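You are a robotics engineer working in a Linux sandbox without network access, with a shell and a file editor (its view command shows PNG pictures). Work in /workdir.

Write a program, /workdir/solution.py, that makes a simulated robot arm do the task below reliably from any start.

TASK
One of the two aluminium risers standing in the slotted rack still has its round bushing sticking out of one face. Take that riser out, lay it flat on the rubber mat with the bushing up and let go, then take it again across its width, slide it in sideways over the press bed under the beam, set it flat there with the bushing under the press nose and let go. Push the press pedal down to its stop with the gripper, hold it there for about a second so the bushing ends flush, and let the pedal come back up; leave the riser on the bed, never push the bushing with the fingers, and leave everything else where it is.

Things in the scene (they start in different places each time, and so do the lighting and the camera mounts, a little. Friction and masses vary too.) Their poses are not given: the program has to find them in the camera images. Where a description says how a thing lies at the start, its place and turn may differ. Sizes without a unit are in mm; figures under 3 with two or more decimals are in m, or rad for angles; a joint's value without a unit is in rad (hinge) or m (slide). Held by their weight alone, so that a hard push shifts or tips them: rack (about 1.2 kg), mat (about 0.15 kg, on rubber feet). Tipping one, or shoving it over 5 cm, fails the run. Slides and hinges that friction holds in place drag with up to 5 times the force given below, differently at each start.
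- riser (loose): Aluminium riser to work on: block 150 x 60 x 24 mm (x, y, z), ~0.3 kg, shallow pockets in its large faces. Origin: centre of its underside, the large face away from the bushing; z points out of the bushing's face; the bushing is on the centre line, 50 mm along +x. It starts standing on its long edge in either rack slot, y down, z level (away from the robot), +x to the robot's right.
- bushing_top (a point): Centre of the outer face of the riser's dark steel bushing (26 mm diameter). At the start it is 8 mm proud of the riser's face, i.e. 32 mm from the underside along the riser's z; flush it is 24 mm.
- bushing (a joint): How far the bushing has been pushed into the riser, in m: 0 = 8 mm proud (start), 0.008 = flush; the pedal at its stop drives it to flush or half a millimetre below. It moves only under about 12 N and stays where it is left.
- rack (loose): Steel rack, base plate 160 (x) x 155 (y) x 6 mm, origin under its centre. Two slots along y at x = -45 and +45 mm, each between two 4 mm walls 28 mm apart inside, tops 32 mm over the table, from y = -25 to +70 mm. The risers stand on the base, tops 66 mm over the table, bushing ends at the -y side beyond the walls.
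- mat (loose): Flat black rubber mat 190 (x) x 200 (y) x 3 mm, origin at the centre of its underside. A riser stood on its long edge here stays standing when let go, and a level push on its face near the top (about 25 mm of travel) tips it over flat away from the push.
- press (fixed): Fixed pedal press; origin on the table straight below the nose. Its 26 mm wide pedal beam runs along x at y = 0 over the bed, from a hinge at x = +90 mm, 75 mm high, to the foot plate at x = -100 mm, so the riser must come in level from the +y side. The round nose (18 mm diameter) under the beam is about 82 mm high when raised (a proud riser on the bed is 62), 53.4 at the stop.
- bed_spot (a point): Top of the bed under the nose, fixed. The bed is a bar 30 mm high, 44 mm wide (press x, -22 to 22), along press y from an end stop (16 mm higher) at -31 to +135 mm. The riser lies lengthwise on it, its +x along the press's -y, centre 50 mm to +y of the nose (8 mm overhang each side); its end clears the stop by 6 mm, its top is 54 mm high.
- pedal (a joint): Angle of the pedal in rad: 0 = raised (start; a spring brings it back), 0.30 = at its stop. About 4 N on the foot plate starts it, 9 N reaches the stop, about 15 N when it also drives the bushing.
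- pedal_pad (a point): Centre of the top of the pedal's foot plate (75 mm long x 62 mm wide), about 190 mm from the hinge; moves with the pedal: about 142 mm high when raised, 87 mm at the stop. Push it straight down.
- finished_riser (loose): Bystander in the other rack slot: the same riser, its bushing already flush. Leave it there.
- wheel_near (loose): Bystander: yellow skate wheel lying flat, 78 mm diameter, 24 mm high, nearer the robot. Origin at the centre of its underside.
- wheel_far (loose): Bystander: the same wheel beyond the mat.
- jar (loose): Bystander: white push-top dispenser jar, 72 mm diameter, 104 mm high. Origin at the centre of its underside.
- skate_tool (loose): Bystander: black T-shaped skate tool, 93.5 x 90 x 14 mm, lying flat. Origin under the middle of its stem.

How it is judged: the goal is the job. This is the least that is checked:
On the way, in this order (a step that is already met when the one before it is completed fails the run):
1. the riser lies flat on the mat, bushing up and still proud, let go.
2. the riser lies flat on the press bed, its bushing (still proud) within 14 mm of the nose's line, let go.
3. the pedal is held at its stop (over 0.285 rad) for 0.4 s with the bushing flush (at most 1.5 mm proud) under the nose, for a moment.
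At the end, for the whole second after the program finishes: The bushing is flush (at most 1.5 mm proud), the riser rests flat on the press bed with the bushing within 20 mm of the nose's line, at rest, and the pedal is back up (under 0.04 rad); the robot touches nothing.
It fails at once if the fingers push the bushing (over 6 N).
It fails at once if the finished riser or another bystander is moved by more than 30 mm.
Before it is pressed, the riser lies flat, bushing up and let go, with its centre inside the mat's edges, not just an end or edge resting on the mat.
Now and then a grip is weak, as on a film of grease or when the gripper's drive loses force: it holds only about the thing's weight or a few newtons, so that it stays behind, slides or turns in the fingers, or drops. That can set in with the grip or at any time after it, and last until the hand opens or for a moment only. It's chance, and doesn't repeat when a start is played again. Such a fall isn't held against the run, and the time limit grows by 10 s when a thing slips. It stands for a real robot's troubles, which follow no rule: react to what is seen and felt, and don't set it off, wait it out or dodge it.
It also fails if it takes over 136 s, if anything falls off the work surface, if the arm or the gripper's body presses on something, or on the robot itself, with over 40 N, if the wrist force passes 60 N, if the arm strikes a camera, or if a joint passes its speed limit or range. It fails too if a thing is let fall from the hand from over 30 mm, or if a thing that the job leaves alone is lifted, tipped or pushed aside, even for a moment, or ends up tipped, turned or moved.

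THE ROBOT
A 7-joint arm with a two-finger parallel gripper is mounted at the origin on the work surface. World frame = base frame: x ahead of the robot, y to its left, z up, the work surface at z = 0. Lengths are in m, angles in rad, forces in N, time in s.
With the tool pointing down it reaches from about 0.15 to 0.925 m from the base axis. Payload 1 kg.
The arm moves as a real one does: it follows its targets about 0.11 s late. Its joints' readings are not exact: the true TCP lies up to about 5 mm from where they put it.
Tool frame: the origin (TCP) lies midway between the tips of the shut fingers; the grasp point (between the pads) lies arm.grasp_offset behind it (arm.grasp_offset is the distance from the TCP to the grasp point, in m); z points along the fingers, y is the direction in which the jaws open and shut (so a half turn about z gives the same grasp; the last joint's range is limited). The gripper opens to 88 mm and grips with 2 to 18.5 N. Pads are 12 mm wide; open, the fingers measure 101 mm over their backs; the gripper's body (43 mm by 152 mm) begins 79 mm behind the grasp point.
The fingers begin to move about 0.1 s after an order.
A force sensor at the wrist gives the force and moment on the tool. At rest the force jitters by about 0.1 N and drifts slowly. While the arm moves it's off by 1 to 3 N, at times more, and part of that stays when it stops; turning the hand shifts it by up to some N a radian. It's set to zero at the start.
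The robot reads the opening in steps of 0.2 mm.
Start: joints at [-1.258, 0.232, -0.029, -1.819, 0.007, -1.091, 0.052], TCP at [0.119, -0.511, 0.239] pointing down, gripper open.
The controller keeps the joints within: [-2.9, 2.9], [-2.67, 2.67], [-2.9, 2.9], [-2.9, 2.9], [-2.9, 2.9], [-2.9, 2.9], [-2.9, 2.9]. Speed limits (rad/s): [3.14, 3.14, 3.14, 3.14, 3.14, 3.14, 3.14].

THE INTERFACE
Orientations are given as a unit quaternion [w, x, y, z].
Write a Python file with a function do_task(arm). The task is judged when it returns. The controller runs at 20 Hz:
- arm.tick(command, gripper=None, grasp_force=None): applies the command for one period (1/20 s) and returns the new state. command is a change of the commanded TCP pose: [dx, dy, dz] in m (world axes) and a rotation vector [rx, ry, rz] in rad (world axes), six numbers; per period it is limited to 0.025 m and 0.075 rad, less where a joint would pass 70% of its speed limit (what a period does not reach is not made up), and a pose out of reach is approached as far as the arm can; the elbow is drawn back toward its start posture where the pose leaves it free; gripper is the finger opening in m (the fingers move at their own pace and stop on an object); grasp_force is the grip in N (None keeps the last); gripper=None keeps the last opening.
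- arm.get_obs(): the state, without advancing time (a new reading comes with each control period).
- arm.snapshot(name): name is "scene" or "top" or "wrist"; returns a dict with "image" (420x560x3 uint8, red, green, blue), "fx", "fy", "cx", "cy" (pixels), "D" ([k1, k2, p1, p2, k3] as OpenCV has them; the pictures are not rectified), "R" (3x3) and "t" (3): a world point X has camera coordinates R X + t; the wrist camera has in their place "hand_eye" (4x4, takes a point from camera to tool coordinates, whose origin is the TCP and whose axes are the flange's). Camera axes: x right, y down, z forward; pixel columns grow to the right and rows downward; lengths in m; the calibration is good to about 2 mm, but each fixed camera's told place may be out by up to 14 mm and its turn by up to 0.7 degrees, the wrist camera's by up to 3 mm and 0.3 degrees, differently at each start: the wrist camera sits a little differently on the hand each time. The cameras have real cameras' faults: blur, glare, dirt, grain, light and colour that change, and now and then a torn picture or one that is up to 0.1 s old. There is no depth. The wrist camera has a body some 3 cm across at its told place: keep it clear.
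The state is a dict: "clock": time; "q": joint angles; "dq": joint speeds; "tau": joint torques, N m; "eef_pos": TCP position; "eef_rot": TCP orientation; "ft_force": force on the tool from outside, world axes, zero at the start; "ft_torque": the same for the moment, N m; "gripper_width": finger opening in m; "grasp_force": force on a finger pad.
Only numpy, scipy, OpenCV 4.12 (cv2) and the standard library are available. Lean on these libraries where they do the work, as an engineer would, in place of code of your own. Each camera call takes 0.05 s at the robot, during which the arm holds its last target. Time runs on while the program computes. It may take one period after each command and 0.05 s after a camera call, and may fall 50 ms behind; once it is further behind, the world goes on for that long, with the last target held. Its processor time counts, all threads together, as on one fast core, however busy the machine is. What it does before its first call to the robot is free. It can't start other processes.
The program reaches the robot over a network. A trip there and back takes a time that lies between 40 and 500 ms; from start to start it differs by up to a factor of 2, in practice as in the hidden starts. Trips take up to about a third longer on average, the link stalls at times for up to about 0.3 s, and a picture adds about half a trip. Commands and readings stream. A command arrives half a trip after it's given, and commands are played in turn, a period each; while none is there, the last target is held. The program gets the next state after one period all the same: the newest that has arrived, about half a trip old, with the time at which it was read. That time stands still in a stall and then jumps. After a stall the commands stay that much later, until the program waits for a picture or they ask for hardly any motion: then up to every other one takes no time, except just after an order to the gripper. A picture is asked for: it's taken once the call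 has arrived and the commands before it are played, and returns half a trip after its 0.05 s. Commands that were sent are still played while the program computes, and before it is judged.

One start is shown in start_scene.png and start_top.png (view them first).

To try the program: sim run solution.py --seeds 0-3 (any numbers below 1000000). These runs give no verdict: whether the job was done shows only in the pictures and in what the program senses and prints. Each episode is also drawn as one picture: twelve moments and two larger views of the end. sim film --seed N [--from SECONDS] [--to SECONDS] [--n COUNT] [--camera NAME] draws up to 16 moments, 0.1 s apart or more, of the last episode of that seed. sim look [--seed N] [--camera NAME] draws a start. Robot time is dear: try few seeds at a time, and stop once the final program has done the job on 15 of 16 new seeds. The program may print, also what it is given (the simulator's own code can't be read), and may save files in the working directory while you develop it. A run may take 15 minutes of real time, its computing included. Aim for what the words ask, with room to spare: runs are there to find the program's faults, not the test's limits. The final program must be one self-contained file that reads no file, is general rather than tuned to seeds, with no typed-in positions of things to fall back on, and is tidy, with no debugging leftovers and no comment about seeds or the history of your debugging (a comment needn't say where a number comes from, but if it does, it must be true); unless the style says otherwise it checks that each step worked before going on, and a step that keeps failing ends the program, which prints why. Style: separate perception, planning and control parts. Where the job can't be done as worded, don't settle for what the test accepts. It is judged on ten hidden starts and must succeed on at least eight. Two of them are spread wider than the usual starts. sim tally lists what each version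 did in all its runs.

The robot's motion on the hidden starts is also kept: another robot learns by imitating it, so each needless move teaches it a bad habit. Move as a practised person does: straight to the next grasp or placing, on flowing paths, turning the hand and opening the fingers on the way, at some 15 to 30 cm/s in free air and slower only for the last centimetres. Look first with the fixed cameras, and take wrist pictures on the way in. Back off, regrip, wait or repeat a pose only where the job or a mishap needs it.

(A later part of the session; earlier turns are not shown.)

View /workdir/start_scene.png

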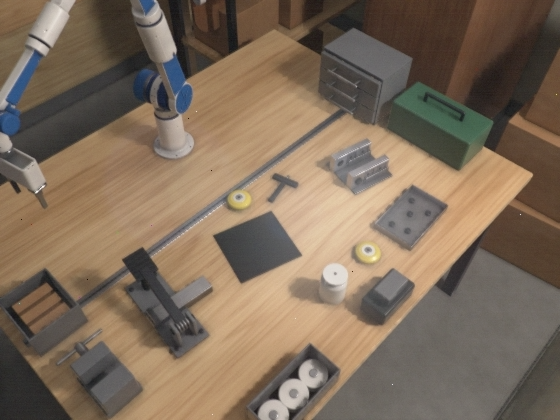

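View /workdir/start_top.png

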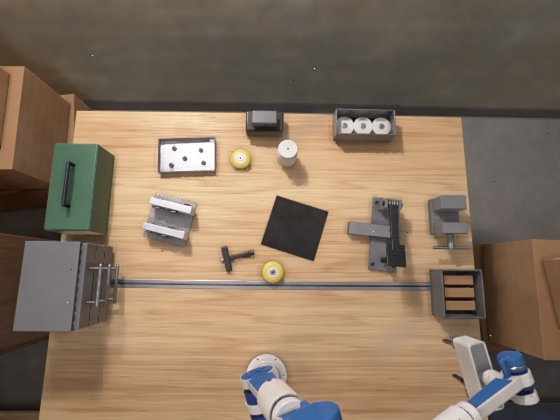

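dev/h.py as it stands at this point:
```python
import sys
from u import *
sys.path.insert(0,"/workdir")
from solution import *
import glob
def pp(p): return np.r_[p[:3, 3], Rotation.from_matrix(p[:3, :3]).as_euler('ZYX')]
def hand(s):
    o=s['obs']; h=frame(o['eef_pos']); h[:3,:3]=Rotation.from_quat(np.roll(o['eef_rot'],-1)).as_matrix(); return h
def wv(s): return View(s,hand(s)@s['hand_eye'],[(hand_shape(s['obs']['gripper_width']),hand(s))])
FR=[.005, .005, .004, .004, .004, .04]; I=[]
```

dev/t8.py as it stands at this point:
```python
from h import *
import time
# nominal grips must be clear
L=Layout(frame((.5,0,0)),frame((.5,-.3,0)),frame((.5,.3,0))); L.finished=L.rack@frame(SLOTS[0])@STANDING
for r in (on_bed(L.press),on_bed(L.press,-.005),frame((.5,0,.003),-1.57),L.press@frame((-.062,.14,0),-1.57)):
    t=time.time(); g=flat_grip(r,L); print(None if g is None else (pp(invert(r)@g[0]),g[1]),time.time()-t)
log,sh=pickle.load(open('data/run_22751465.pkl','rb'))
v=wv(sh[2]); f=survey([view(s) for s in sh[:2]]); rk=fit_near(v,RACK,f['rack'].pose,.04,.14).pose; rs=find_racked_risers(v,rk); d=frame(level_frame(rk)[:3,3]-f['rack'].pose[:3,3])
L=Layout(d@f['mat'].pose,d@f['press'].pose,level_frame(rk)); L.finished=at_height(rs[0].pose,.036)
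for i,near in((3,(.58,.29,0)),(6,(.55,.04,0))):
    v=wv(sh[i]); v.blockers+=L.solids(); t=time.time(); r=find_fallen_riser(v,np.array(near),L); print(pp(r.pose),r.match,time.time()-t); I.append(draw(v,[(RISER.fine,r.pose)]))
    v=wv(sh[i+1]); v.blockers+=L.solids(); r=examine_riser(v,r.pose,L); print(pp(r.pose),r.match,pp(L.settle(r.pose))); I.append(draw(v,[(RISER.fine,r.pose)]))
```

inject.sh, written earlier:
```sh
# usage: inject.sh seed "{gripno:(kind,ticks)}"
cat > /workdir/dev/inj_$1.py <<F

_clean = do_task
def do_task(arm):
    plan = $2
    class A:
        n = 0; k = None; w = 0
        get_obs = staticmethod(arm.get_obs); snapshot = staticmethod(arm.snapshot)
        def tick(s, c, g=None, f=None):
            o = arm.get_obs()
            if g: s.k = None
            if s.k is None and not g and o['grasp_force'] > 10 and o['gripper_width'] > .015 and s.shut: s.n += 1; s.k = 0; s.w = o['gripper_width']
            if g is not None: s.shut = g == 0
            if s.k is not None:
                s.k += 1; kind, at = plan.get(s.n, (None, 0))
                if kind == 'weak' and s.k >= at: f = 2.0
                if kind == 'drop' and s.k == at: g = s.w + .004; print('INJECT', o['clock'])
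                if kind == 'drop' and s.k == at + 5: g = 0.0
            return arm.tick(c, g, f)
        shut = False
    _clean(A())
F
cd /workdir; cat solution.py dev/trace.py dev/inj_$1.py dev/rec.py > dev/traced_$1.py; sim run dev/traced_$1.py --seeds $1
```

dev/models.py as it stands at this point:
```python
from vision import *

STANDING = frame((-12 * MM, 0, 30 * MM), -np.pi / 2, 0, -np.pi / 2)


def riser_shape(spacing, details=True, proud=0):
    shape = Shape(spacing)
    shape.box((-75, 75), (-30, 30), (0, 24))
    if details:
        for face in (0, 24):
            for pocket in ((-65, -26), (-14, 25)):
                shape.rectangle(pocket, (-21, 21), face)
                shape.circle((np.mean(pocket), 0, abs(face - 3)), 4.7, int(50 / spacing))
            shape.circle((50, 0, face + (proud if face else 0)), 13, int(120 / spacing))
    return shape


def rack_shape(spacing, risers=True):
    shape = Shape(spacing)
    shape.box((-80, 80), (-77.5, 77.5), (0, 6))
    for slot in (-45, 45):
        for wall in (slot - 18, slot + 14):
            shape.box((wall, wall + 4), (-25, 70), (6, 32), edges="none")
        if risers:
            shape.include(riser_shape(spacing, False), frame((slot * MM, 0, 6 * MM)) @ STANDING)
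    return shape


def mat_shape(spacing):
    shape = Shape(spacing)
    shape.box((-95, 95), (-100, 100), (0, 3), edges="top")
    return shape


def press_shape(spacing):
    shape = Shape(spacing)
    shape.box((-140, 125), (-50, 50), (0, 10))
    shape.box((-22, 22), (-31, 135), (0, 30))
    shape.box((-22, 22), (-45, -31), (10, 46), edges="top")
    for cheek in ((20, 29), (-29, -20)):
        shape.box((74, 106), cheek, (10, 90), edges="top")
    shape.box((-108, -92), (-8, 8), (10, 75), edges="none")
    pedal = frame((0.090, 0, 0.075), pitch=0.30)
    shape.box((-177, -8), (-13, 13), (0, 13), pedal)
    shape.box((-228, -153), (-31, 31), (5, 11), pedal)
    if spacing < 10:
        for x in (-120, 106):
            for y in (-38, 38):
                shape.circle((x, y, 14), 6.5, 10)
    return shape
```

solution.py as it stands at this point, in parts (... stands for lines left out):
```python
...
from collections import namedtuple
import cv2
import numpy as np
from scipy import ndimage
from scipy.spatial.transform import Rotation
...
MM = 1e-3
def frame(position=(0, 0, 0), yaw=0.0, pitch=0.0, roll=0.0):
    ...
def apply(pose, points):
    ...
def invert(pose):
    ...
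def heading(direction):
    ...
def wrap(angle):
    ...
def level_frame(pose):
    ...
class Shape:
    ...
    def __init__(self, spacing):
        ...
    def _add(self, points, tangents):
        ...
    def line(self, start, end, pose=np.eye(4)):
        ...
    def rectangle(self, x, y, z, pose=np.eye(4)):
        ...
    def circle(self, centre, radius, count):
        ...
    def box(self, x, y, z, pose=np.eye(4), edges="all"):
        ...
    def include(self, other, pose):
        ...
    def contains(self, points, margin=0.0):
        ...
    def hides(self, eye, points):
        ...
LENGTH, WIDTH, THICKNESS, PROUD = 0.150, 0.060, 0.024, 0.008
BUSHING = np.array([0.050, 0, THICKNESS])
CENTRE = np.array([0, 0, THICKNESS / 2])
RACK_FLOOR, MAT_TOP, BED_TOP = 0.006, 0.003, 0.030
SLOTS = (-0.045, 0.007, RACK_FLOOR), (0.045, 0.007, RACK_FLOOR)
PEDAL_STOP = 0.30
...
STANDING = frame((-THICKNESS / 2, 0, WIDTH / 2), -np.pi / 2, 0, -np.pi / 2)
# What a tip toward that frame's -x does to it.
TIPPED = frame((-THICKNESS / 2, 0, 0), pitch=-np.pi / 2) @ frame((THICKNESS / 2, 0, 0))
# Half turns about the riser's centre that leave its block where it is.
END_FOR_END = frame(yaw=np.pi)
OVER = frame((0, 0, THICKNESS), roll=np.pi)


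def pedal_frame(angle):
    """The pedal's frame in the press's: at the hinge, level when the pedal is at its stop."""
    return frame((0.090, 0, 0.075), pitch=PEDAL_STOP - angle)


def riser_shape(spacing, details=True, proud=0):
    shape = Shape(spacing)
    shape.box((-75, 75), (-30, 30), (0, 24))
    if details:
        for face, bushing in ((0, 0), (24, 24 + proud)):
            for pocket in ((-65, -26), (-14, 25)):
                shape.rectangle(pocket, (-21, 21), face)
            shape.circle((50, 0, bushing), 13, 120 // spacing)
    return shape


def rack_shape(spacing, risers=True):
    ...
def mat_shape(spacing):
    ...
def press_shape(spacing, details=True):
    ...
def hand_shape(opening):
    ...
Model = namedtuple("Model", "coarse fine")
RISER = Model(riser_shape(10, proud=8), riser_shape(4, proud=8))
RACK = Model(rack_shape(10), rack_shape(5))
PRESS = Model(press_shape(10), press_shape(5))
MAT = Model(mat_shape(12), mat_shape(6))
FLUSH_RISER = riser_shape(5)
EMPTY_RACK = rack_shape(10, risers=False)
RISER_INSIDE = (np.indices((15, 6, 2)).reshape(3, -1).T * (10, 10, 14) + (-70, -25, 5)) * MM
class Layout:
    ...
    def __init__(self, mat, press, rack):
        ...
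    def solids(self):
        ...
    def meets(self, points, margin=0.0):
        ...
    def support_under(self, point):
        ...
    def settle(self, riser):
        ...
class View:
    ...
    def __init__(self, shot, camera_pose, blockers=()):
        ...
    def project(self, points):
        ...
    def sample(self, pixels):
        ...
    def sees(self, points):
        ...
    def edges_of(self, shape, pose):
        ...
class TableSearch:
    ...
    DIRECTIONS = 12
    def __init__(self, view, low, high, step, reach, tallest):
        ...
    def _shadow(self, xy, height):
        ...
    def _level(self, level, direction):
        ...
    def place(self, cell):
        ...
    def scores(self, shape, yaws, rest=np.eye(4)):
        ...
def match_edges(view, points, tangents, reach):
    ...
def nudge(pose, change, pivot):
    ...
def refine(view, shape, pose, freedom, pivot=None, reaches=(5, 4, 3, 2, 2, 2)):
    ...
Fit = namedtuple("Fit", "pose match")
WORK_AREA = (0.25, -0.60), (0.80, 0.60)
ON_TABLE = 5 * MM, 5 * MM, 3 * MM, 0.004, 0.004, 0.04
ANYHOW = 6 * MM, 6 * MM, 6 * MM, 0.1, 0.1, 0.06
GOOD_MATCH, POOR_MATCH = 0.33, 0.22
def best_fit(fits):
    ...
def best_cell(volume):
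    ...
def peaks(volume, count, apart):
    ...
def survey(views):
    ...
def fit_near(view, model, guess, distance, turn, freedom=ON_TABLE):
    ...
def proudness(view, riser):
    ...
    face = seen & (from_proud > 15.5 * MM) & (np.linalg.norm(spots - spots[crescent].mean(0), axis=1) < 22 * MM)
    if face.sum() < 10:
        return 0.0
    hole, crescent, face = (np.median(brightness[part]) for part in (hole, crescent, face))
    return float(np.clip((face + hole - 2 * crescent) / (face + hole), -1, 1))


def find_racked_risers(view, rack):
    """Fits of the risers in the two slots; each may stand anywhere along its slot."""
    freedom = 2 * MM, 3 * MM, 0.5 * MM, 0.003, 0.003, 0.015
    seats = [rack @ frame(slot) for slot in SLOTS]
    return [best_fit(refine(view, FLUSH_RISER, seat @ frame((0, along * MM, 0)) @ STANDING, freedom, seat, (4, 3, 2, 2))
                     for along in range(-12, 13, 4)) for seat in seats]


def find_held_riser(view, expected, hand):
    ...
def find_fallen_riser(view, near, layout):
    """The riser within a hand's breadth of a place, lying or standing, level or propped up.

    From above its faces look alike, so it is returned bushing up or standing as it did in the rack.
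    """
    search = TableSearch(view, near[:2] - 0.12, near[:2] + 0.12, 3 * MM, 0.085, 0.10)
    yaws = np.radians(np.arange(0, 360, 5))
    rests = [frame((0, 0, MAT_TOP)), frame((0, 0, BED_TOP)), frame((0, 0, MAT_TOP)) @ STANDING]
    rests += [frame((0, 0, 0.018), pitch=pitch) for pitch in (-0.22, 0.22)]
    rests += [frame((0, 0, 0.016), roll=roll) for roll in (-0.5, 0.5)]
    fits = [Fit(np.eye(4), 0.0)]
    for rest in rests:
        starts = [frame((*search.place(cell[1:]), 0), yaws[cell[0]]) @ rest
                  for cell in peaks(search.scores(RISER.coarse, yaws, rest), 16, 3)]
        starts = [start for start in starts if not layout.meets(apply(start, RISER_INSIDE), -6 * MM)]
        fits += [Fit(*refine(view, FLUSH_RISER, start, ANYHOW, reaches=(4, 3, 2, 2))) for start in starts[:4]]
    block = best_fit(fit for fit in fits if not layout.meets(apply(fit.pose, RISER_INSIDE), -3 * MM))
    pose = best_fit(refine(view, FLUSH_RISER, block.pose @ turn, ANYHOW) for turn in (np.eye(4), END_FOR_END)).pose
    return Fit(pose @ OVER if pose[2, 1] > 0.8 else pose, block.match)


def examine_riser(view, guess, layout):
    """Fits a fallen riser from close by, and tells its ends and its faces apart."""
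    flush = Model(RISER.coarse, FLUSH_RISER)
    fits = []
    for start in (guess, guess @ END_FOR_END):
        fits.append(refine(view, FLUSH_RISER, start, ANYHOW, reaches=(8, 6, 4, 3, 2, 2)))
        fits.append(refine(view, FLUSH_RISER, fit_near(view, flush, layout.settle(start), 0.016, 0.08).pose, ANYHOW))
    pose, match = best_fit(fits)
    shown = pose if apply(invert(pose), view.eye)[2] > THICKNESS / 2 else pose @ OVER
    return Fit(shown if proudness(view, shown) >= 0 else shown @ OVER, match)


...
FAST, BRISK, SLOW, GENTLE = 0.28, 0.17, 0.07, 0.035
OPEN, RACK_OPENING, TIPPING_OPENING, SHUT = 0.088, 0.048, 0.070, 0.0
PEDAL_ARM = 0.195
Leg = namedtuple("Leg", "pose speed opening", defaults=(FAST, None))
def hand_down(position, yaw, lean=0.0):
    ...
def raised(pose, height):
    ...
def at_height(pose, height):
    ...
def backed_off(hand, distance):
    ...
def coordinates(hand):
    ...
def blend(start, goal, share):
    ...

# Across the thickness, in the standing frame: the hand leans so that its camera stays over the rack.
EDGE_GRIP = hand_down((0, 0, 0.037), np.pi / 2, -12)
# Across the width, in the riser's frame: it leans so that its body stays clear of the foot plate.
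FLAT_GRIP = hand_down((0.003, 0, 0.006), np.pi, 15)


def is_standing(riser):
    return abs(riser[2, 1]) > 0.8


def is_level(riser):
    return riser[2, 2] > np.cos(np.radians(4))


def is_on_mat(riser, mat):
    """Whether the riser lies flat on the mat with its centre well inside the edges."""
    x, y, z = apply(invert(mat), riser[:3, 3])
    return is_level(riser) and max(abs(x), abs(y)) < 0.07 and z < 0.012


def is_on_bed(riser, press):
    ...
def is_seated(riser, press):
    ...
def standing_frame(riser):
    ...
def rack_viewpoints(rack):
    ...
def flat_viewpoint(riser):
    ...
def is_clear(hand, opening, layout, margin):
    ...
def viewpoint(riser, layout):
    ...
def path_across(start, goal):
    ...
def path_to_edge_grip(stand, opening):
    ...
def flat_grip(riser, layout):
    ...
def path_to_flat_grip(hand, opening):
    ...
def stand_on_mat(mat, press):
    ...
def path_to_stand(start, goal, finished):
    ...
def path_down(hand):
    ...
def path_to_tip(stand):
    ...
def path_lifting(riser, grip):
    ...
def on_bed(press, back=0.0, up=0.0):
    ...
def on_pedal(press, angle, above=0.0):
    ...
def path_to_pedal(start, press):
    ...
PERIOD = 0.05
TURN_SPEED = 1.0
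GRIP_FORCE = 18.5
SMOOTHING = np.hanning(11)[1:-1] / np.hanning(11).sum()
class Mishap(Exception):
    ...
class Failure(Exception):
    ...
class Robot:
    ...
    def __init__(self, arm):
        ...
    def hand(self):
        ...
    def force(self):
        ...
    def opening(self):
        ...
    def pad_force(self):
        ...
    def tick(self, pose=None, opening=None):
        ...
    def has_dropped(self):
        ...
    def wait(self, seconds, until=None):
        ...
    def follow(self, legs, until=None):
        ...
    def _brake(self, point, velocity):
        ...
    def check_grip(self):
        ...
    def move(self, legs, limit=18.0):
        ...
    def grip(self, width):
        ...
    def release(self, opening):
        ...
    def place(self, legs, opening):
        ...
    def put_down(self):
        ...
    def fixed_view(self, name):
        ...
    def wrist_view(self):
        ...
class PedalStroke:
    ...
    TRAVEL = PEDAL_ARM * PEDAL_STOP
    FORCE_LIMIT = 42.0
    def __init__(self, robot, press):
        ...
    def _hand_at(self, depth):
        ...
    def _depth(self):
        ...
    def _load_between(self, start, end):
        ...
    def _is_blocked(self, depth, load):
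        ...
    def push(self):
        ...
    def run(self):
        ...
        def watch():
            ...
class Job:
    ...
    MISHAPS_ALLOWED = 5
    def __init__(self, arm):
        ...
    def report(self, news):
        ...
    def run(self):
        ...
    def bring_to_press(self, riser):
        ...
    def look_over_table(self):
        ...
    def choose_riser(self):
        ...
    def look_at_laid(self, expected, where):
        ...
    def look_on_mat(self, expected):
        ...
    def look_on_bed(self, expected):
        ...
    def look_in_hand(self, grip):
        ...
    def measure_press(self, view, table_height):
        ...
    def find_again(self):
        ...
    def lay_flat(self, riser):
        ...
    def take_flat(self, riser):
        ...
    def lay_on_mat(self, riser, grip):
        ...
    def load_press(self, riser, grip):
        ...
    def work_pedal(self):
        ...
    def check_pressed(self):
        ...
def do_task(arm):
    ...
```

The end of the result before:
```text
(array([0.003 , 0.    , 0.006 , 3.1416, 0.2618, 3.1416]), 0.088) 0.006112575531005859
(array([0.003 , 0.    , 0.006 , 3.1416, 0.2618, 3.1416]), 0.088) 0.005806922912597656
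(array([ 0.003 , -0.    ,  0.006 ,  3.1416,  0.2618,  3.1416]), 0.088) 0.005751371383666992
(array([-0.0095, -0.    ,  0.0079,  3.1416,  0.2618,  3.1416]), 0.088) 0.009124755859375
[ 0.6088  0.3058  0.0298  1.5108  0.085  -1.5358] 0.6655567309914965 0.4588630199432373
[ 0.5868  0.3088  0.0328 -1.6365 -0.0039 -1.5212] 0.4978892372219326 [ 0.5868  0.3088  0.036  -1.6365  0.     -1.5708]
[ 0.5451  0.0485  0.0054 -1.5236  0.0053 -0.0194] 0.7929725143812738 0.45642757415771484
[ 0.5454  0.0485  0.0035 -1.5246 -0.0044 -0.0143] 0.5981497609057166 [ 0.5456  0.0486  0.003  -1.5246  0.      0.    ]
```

```bash
cd /workdir; python3 - <<'E'
s=open('solution.py').read()
def rep(a,b,n=1):
    global s
    assert s.count(a)==n,(a,s.count(a)); s=s.replace(a,b)
rep('''    pose = best_fit(refine(view, FLUSH_RISER, block.pose @ turn, ANYHOW) for turn in (np.eye(4), END_FOR_END)).pose
    return Fit(pose @ OVER if pose[2, 1] > 0.8 else pose, block.match)
''','''    ends = block.pose, block.pose @ END_FOR_END
    if not is_standing(block.pose):
        return best_fit(refine(view, FLUSH_RISER, pose, ANYHOW) for pose in ends) if block.match else block
    pose = min(ends, key=lambda pose: pose[:3, 0] @ layout.press[:3, 1])
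    return Fit(pose @ OVER if pose[2, 1] > 0 else pose, block.match)
''')
rep('''def is_standing(riser):
    return abs(riser[2, 1]) > 0.8


def is_level(riser):
    return riser[2, 2] > np.cos(np.radians(4))


''','')
rep('''def pedal_frame(''','''def is_standing(riser):
    return abs(riser[2, 1]) > 0.8


def is_level(riser):
    return riser[2, 2] > np.cos(np.radians(4))


def pedal_frame(''')
open('solution.py','w').write(s)
E
bash dev/inject.sh 11 "{2:('drop',22)}"; bash dev/inject.sh 13 "{1:('drop',20),3:('drop',26)}";  bash dev/inject.sh 14 "{1:('weak',14),2:('weak',14)}"
```

```text
seed 11: ran (27.06 s, 0.92 s of it while the program computed)
  peaks (forces smoothed over 0.04 s; joint_speed as a share of its limit): {'wrist_N': 9.53, 'joint_speed': 0.45}
  printed:
       survey mat[432.7 -55.9   0.   16.7   0.    0. ] m=0.72 press[ 468.3 -364.7    0.   -38.     0.     0. ] m=0.36 rack[567.2 376.2   0.  -20.4   0.    0. ] m=0.37 
       RACK [580.2 388.4  -3.6 -20.5   0.   -0. ] m=0.44 moved [ 7.9 16.  -3.6 -0. ]
       find_racked_risers [ 527.6  410.9   32.4 -110.3   -0.   -90. ] m=0.52 [ 612.4  380.1   32.3 -110.5   -0.   -90. ] m=0.43 
       proudness 0.28 
       proudness -0.06 
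       RISER [ 439.9  -41.2    1.8 -128.3   -0.     0. ] m=0.62 moved [ 1.6  0.9 -1.2 -0.2]
       MAT [445.5 -50.1  -2.1  17.    0.1   0. ] m=0.89 moved [-2.  -6.1 -2.1  0.3]
    INJECT 18.0833
    19.8 s: the riser slipped from the fingers
       find_fallen_riser [ 493.5 -137.5   34.  -163.1   -0.5  -90.4] m=0.63 
    Traceback (most recent call last):
      File "/workdir/dev/traced_11.py", line 1269, in do_task
        try: _inner(r)
             ~~~~~~^^^
      File "/workdir/dev/traced_11.py", line 1252, in do_task
        _clean(A())
        ~~~~~~^^^^^
      File "/workdir/dev/traced_11.py", line 1201, in do_task
        Job(arm).run()
        ~~~~~~~~~~~~^^
      File "/workdir/dev/traced_11.py", line 998, in run
        self.bring_to_press(self.find_again() if riser is None else riser)
                            ~~~~~~~~~~~~~~~^^
      File "/workdir/dev/traced_11.py", line 1122, in find_again
        fit = examine_riser(view, rough.pose, layout)
      File "/workdir/dev/traced_11.py", line 1218, in w
        r = f(*a, **k); x = ''
      File "/workdir/dev/traced_11.py", line 577, in examine_riser
        fits.append(refine(view, FLUSH_RISER, fit_near(view, flush, layout.settle(start), 0.016, 0.08).pose, ANYHOW))
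                                              ~~~~~~~~^^^^^^^^^^^^^^^^^^^^^^^^^^^^^^^^^^^^^^^^^^^^^^^^
      File "/workdir/dev/traced_11.py", line 1219, in w
        if n == 'fit_near': x = 'moved %s' % pp(invert(a[2]) @ r.pose)[:4]; n = names[id(a[1])]
                                                                                ~~~~~^^^^^^^^^^
    KeyError: 139805949776128
    
    /workdir/data/run_22889963.pkl
seed 11 drawn, picture: /workdir/pics/film_17_11.png
1 run
seed 13: ran (18.43 s, 0.93 s of it while the program computed)
  peaks (forces smoothed over 0.04 s; joint_speed as a share of its limit): {'wrist_N': 4.61, 'joint_speed': 0.32}
  printed:
       survey mat[477.   46.    0.    3.4   0.    0. ] m=0.65 press[ 550.2 -269.3    0.    -1.2    0.     0. ] m=0.42 rack[401.1 369.6   0.    3.7   0.    0. ] m=0.31 
       RACK [389.3 369.2  -1.6   3.2  -0.1   0. ] m=0.53 moved [-11.8   0.4  -1.6  -0.4]
       find_racked_risers [332.1 373.2  34.4 -86.6   0.  -90. ] m=0.57 [422.8 365.6  34.4 -86.5   0.  -89.9] m=0.48 
       proudness 0.35 
       proudness -0.31 
    INJECT 9.3
    10.5 s: the riser slipped from the fingers
       find_fallen_riser [378.8 228.9   4.  -41.4   0.    1.8] m=0.54 
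    Traceback (most recent call last):
      File "/workdir/dev/traced_13.py", line 1269, in do_task
        try: _inner(r)
             ~~~~~~^^^
      File "/workdir/dev/traced_13.py", line 1252, in do_task
        _clean(A())
        ~~~~~~^^^^^
      File "/workdir/dev/traced_13.py", line 1201, in do_task
        Job(arm).run()
        ~~~~~~~~~~~~^^
      File "/workdir/dev/traced_13.py", line 998, in run
        self.bring_to_press(self.find_again() if riser is None else riser)
                            ~~~~~~~~~~~~~~~^^
      File "/workdir/dev/traced_13.py", line 1122, in find_again
        fit = examine_riser(view, rough.pose, layout)
      File "/workdir/dev/traced_13.py", line 1218, in w
        r = f(*a, **k); x = ''
      File "/workdir/dev/traced_13.py", line 577, in examine_riser
        fits.append(refine(view, FLUSH_RISER, fit_near(view, flush, layout.settle(start), 0.016, 0.08).pose, ANYHOW))
                                              ~~~~~~~~^^^^^^^^^^^^^^^^^^^^^^^^^^^^^^^^^^^^^^^^^^^^^^^^
      File "/workdir/dev/traced_13.py", line 1219, in w
        if n == 'fit_near': x = 'moved %s' % pp(invert(a[2]) @ r.pose)[:4]; n = names[id(a[1])]
                                                                                ~~~~~^^^^^^^^^^
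    KeyError: 139838174361088
    
    /workdir/data/run_22908320.pkl
seed 13 drawn, picture: /workdir/pics/film_18_13.png
1 run
seed 14: ran (28.36 s, 0.74 s of it while the program computed)
  peaks (forces smoothed over 0.04 s; joint_speed as a share of its limit): {'wrist_N': 24.54, 'joint_speed': 0.38}
  printed:
       survey mat[630.7  15.7   0.  -16.5   0.    0. ] m=0.71 press[ 527.6 -416.5    0.    13.3    0.     0. ] m=0.34 rack[555.7 272.4   0.    8.6   0.    0. ] m=0.37 
       RACK [561.4 255.8  -2.1   8.4   0.1  -0. ] m=0.44 moved [  3.1 -17.2  -2.1  -0.2]
       find_racked_risers [503.9 254.3  33.9 -81.7  -0.  -90.2] m=0.56 [593.5 268.1  33.8 -81.7  -0.  -90.1] m=0.39 
       proudness -0.51 
       proudness 0.34 
       RISER [628.8  -3.6   1.9 -76.9   0.1  -0. ] m=0.54 moved [ 0.9 -0.9 -1.1 -0.1]
       MAT [635.    2.9  -2.  -16.9   0.1  -0.1] m=0.81 moved [-2.4  3.3 -2.  -0.5]
       find_held_riser [ 509.6 -328.7   41.3  -76.6    3.3    0.3] m=0.35 slip [-1.6  0.4 -2.5  0.   3.3  0.3]
       PRESS [ 530.  -427.7   -2.2   13.     0.    -0. ] m=0.54 moved [-1.5  2.   0.2 -0.3]
       RISER [ 520.  -381.    28.4  -77.2    0.    -0. ] m=0.47 moved [ 2.7  0.8 -1.6 -0.2]
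       PRESS [ 530.5 -426.9   -2.3   12.8    0.1    0. ] m=0.49 moved [ 0.7  0.7 -0.7 -0.1]
       bushing off [-0.  -2.9] yaw -90.0
       pedal True touch 0.3 stop-touch 58.7 loads 5.7 13.2
    Done: the bushing is pressed flush and the riser lies on the bed.
    /workdir/data/run_22931176.pkl
seed 14 drawn, picture: /workdir/pics/film_19_14.png
1 run
```

```bash
cd /workdir; sed -i 's/names\[id(a\[1\])\]/names.get(id(a[1]), "flush")/' dev/trace.py; cat > dev/t8.py <<'E'
from h import *
for fn,i,near,fin in(('22889963',4,(.49,-.16,0),1),('22908320',3,(.36,.27,0),1)):
    log,sh=pickle.load(open(f'data/run_{fn}.pkl','rb'))
    v=wv(sh[2]); f=survey([view(s) for s in sh[:2]]); rk=fit_near(v,RACK,f['rack'].pose,.04,.14).pose; rs=find_racked_risers(v,rk); d=frame(level_frame(rk)[:3,3]-f['rack'].pose[:3,3])
    L=Layout(d@f['mat'].pose,d@f['press'].pose,level_frame(rk)); L.finished=at_height(rs[fin].pose,.036)
    v=wv(sh[i]); v.blockers+=L.solids(); r=find_fallen_riser(v,np.array(near),L); print(pp(r.pose),r.match); I.append(draw(v,[(RISER.fine,r.pose)]))
    v=wv(sh[i+1]); v.blockers+=L.solids(); r=examine_riser(v,r.pose,L); print(pp(r.pose),r.match,pp(L.settle(r.pose))); I.append(draw(v,[(RISER.fine,r.pose)]))
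cv2.imwrite('m.png',cv2.resize(tile(I,2),None,fx=.75,fy=.75,interpolation=3))
E
python3 dev/t8.py
```

View /workdir/m.png

```text
[ 0.5048 -0.1948 -0.0053 -2.1997 -0.0483 -0.0001] 0.545773380511956
[ 0.5058 -0.1948 -0.0017 -2.2252  0.0231 -0.0559] 0.6099733778908565 [ 0.5062 -0.1954  0.     -2.2252  0.      0.    ]
[ 0.3788  0.2288  0.0039 -0.723   0.0001  0.0311] 0.5377109141125475
[ 0.3778  0.2294  0.0285 -0.7097 -0.0181 -3.1335] 0.5020562678841347 [ 0.378   0.2293  0.024  -0.7097  0.      3.1416]
```

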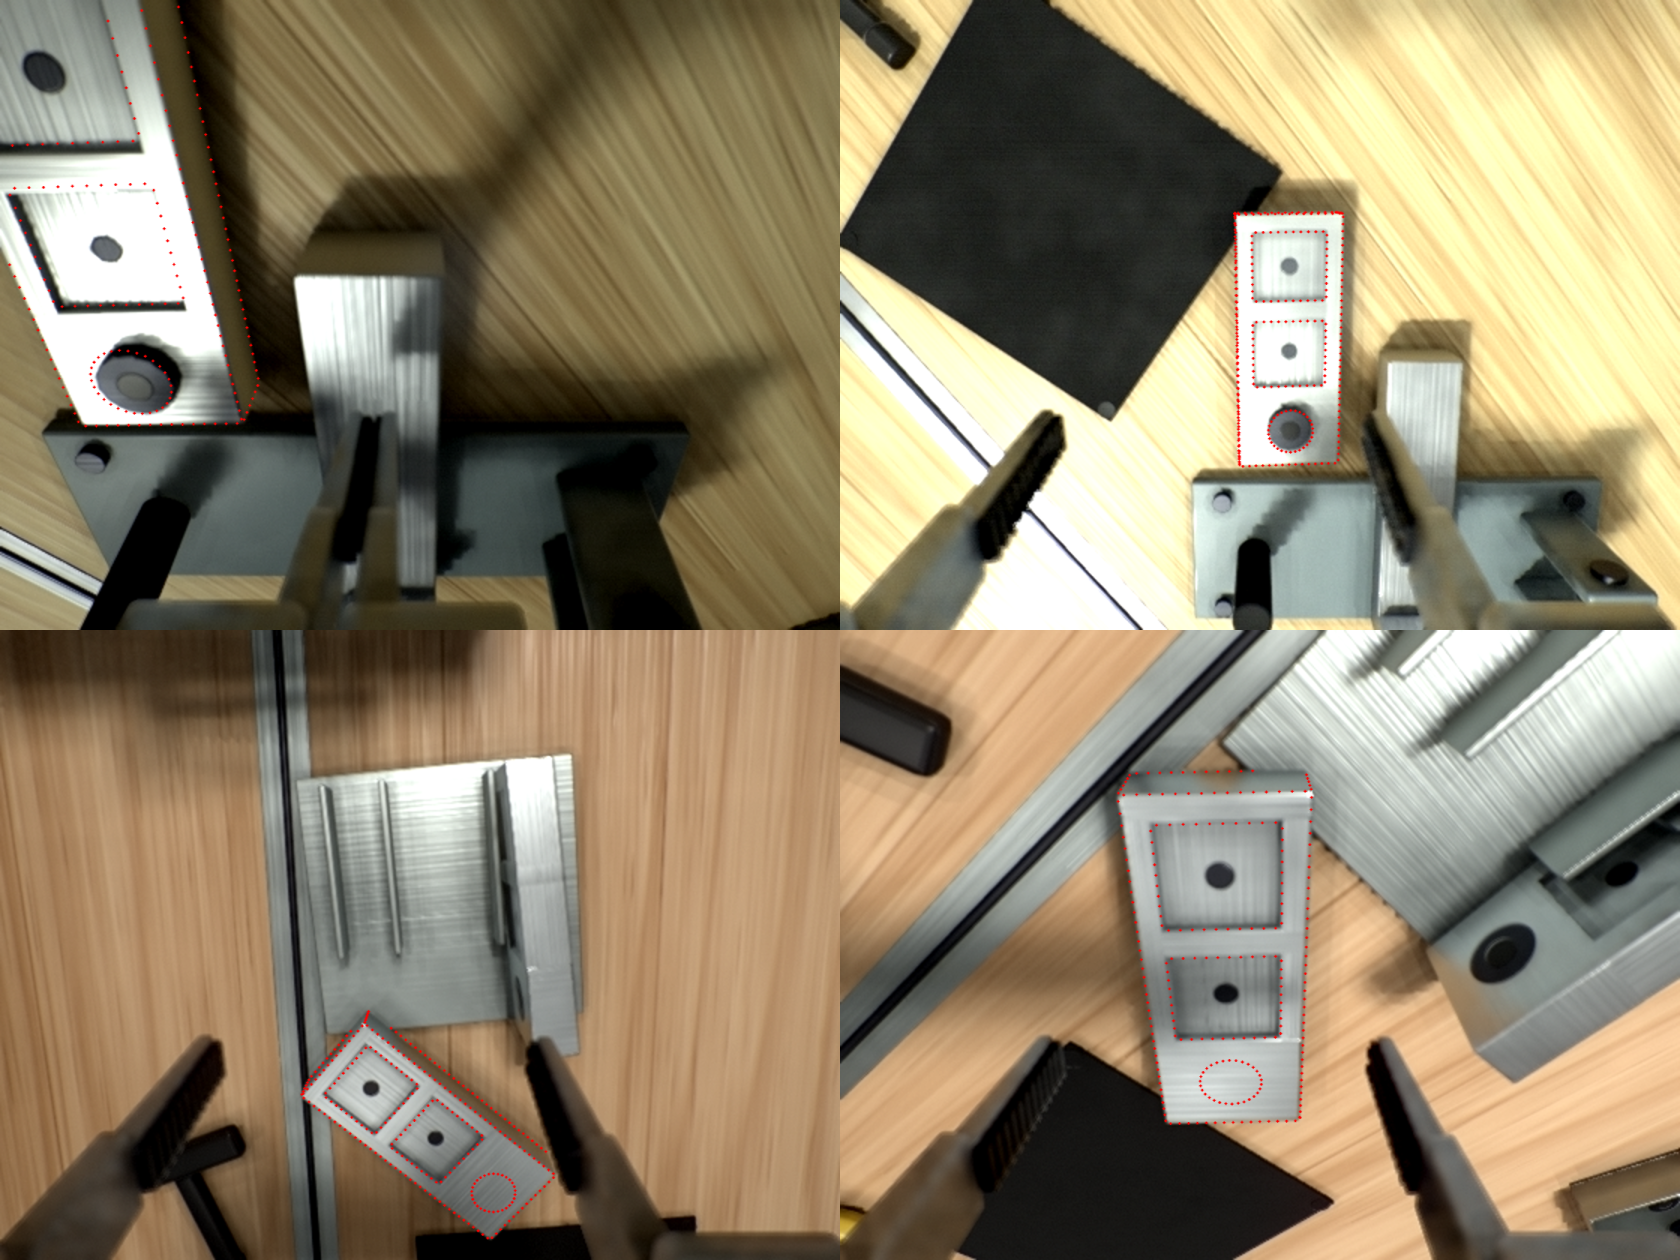

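```bash
cd /workdir; python3 - <<'E'
s=open('solution.py').read()
def rep(a,b,n=1):
    global s
    assert s.count(a)==n,(a,s.count(a)); s=s.replace(a,b)
rep('''        for face, bushing in ((0, 0), (24, 24 + proud)):
            for pocket in ((-65, -26), (-14, 25)):
                shape.rectangle(pocket, (-21, 21), face)
            shape.circle((50, 0, bushing), 13, 120 // spacing)
''','''        for face in (0, 24):
            for pocket in ((-65, -26), (-14, 25)):
                shape.rectangle(pocket, (-21, 21), face)
        shape.circle((50, 0, 24 + proud), 13, 120 // spacing)
''')
rep('''def find_racked_risers''','''def shows_bushing(view, riser):
    """Whether the face turned to the camera has the dark bushing in it; the underside is plain."""
    angles = np.linspace(0, 2 * np.pi, 24, endpoint=False)
    ring = np.c_[np.cos(angles), np.sin(angles), np.zeros(24)]
    inside, around = (view.sample(view.project(apply(riser, BUSHING + radius * ring))[None])[0, :, 0]
                      for radius in (9 * MM, 21 * MM))
    return np.median(around) - np.median(inside) > 0.15


def support(view, fit):
    """A riser fit's match, weighted by how much distinct outline it shows in the picture."""
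    points, _ = view.edges_of(FLUSH_RISER, fit.pose)
    cells = np.unique(np.round(view.project(apply(fit.pose, points)) / 6), axis=0)
    return fit.match * np.sqrt(len(cells))


def find_racked_risers''')
rep("block = best_fit(fit for fit in fits if not layout.meets(apply(fit.pose, RISER_INSIDE), -3 * MM))",
"""fits = [fit for fit in fits if not layout.meets(apply(fit.pose, RISER_INSIDE), -3 * MM)]
    block = max(fits, key=lambda fit: support(view, fit))""")
rep("shown if proudness(view, shown) >= 0 else","shown if shows_bushing(view, shown) else")
open('solution.py','w').write(s)
E
cat > dev/t8.py <<'E'
from h import *
import solution
sp=solution.support; LOG=[]
def sp2(v,f): r=sp(v,f); LOG.append((round(r,1),round(f.match,2),np.round(pp(f.pose),2))); return r
solution.support=sp2
for fn,i,near,fin,cl in(('22889963',5,(.47,-.13,0),1,0),('22908320',3,(.36,.27,0),1,1),('22751465',3,(.58,.29,0),0,1),('22751465',6,(.55,.04,0),0,1)):
    log,sh=pickle.load(open(f'data/run_{fn}.pkl','rb'))
    v=wv(sh[2]); f=survey([view(s) for s in sh[:2]]); rk=fit_near(v,RACK,f['rack'].pose,.04,.14).pose; rs=find_racked_risers(v,rk); d=frame(level_frame(rk)[:3,3]-f['rack'].pose[:3,3])
    L=Layout(d@f['mat'].pose,d@f['press'].pose,level_frame(rk)); L.finished=at_height(rs[fin].pose,.036)
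    v=wv(sh[i]); v.blockers+=L.solids(); LOG.clear(); r=find_fallen_riser(v,hand(sh[i])[:3,3],L); print('R',pp(r.pose),r.match); print(*sorted(LOG,key=lambda x:-x[0])[:7],sep='\n')
    if cl: v=wv(sh[i+1]); v.blockers+=L.solids(); r=examine_riser(v,r.pose,L); print('C',r.match,pp(L.settle(r.pose)))
E
python3 dev/t8.py
```

```text
R [ 0.5057 -0.1953  0.0001 -2.226  -0.0121 -0.0435] 0.6161522481683356
(np.float64(7.6), 0.61, array([ 0.51, -0.19,  0.  , -2.23, -0.01, -0.08]))
(np.float64(6.6), 0.47, array([ 0.51, -0.2 ,  0.01, -2.23,  0.02,  0.4 ]))
(np.float64(6.4), 0.52, array([ 0.51, -0.19, -0.  ,  0.91, -0.01,  0.05]))
(np.float64(5.8), 0.66, array([ 0.49, -0.16,  0.03,  0.29, -0.02, -1.56]))
(np.float64(5.6), 0.4, array([ 0.51, -0.2 ,  0.02,  0.91, -0.01, -0.41]))
(np.float64(5.5), 0.63, array([ 0.5 , -0.16,  0.03,  0.3 ,  0.01, -1.56]))
(np.float64(5.5), 0.43, array([ 0.4 , -0.09,  0.02, -1.28,  0.01, -0.45]))
R [ 0.3788  0.2289  0.0041 -0.7234  0.001   0.0317] 0.5372101465484461
(np.float64(7.1), 0.54, array([ 0.38,  0.23,  0.  , -0.72, -0.  ,  0.03]))
(np.float64(6.3), 0.48, array([ 0.38,  0.23,  0.  ,  2.42,  0.01, -0.03]))
(np.float64(5.5), 0.44, array([ 0.37,  0.23,  0.02, -0.74,  0.03, -0.47]))
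(np.float64(5.4), 0.42, array([ 0.35,  0.25,  0.  ,  2.43,  0.02, -0.03]))
(np.float64(5.2), 0.38, array([ 0.33,  0.36,  0.01,  1.57, -0.01,  0.41]))
(np.float64(5.2), 0.38, array([ 0.33,  0.38,  0.02,  1.57, -0.01,  0.41]))
(np.float64(5.1), 0.41, array([0.38, 0.23, 0.02, 2.43, 0.02, 0.48]))
C 0.5020525194965944 [ 0.378   0.2293  0.024  -0.7097  0.      3.1416]
R [ 0.5542  0.3221  0.0163 -1.6483  0.243  -0.0682] 0.40994452374426676
(np.float64(5.6), 0.44, array([ 0.55,  0.32,  0.02, -1.65,  0.24, -0.07]))
(np.float64(5.5), 0.67, array([ 0.59,  0.31,  0.03, -1.63, -0.06, -1.6 ]))
(np.float64(5.5), 0.66, array([ 0.61,  0.31,  0.03,  1.51,  0.06, -1.56]))
(np.float64(5.4), 0.42, array([ 0.55,  0.32,  0.02,  1.49, -0.25,  0.07]))
(np.float64(5.3), 0.42, array([ 0.56,  0.33,  0.02, -1.63, -0.03, -0.07]))
(np.float64(5.3), 0.41, array([ 0.55,  0.31,  0.03, -1.63, -0.09, -0.07]))
(np.float64(5.0), 0.39, array([0.55, 0.32, 0.02, 1.53, 0.21, 0.07]))
C 0.19790689464773675 [ 0.5699  0.3205  0.0183  1.5196 -0.2265  0.0694]
R [ 0.5451  0.0485  0.0054 -1.5235  0.0054 -0.0176] 0.7931805253501225
(np.float64(9.9), 0.79, array([ 0.55,  0.05,  0.01, -1.52,  0.  , -0.01]))
(np.float64(9.7), 0.77, array([ 0.55,  0.05,  0.01, -1.53,  0.04,  0.01]))
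(np.float64(8.2), 0.59, array([ 0.54,  0.05,  0.01, -1.52,  0.03, -0.28]))
(np.float64(7.2), 0.57, array([0.55, 0.05, 0.  , 1.62, 0.02, 0.02]))
(np.float64(6.8), 0.53, array([ 0.55,  0.05,  0.01, -1.5 , -0.15,  0.05]))
(np.float64(6.5), 0.52, array([ 0.55,  0.04,  0.01,  1.62, -0.02,  0.01]))
(np.float64(6.1), 0.47, array([ 0.54,  0.06,  0.  , -1.52, -0.01, -0.01]))
C 0.5981567201156943 [ 0.5456  0.0486  0.003  -1.5246  0.      0.    ]
```

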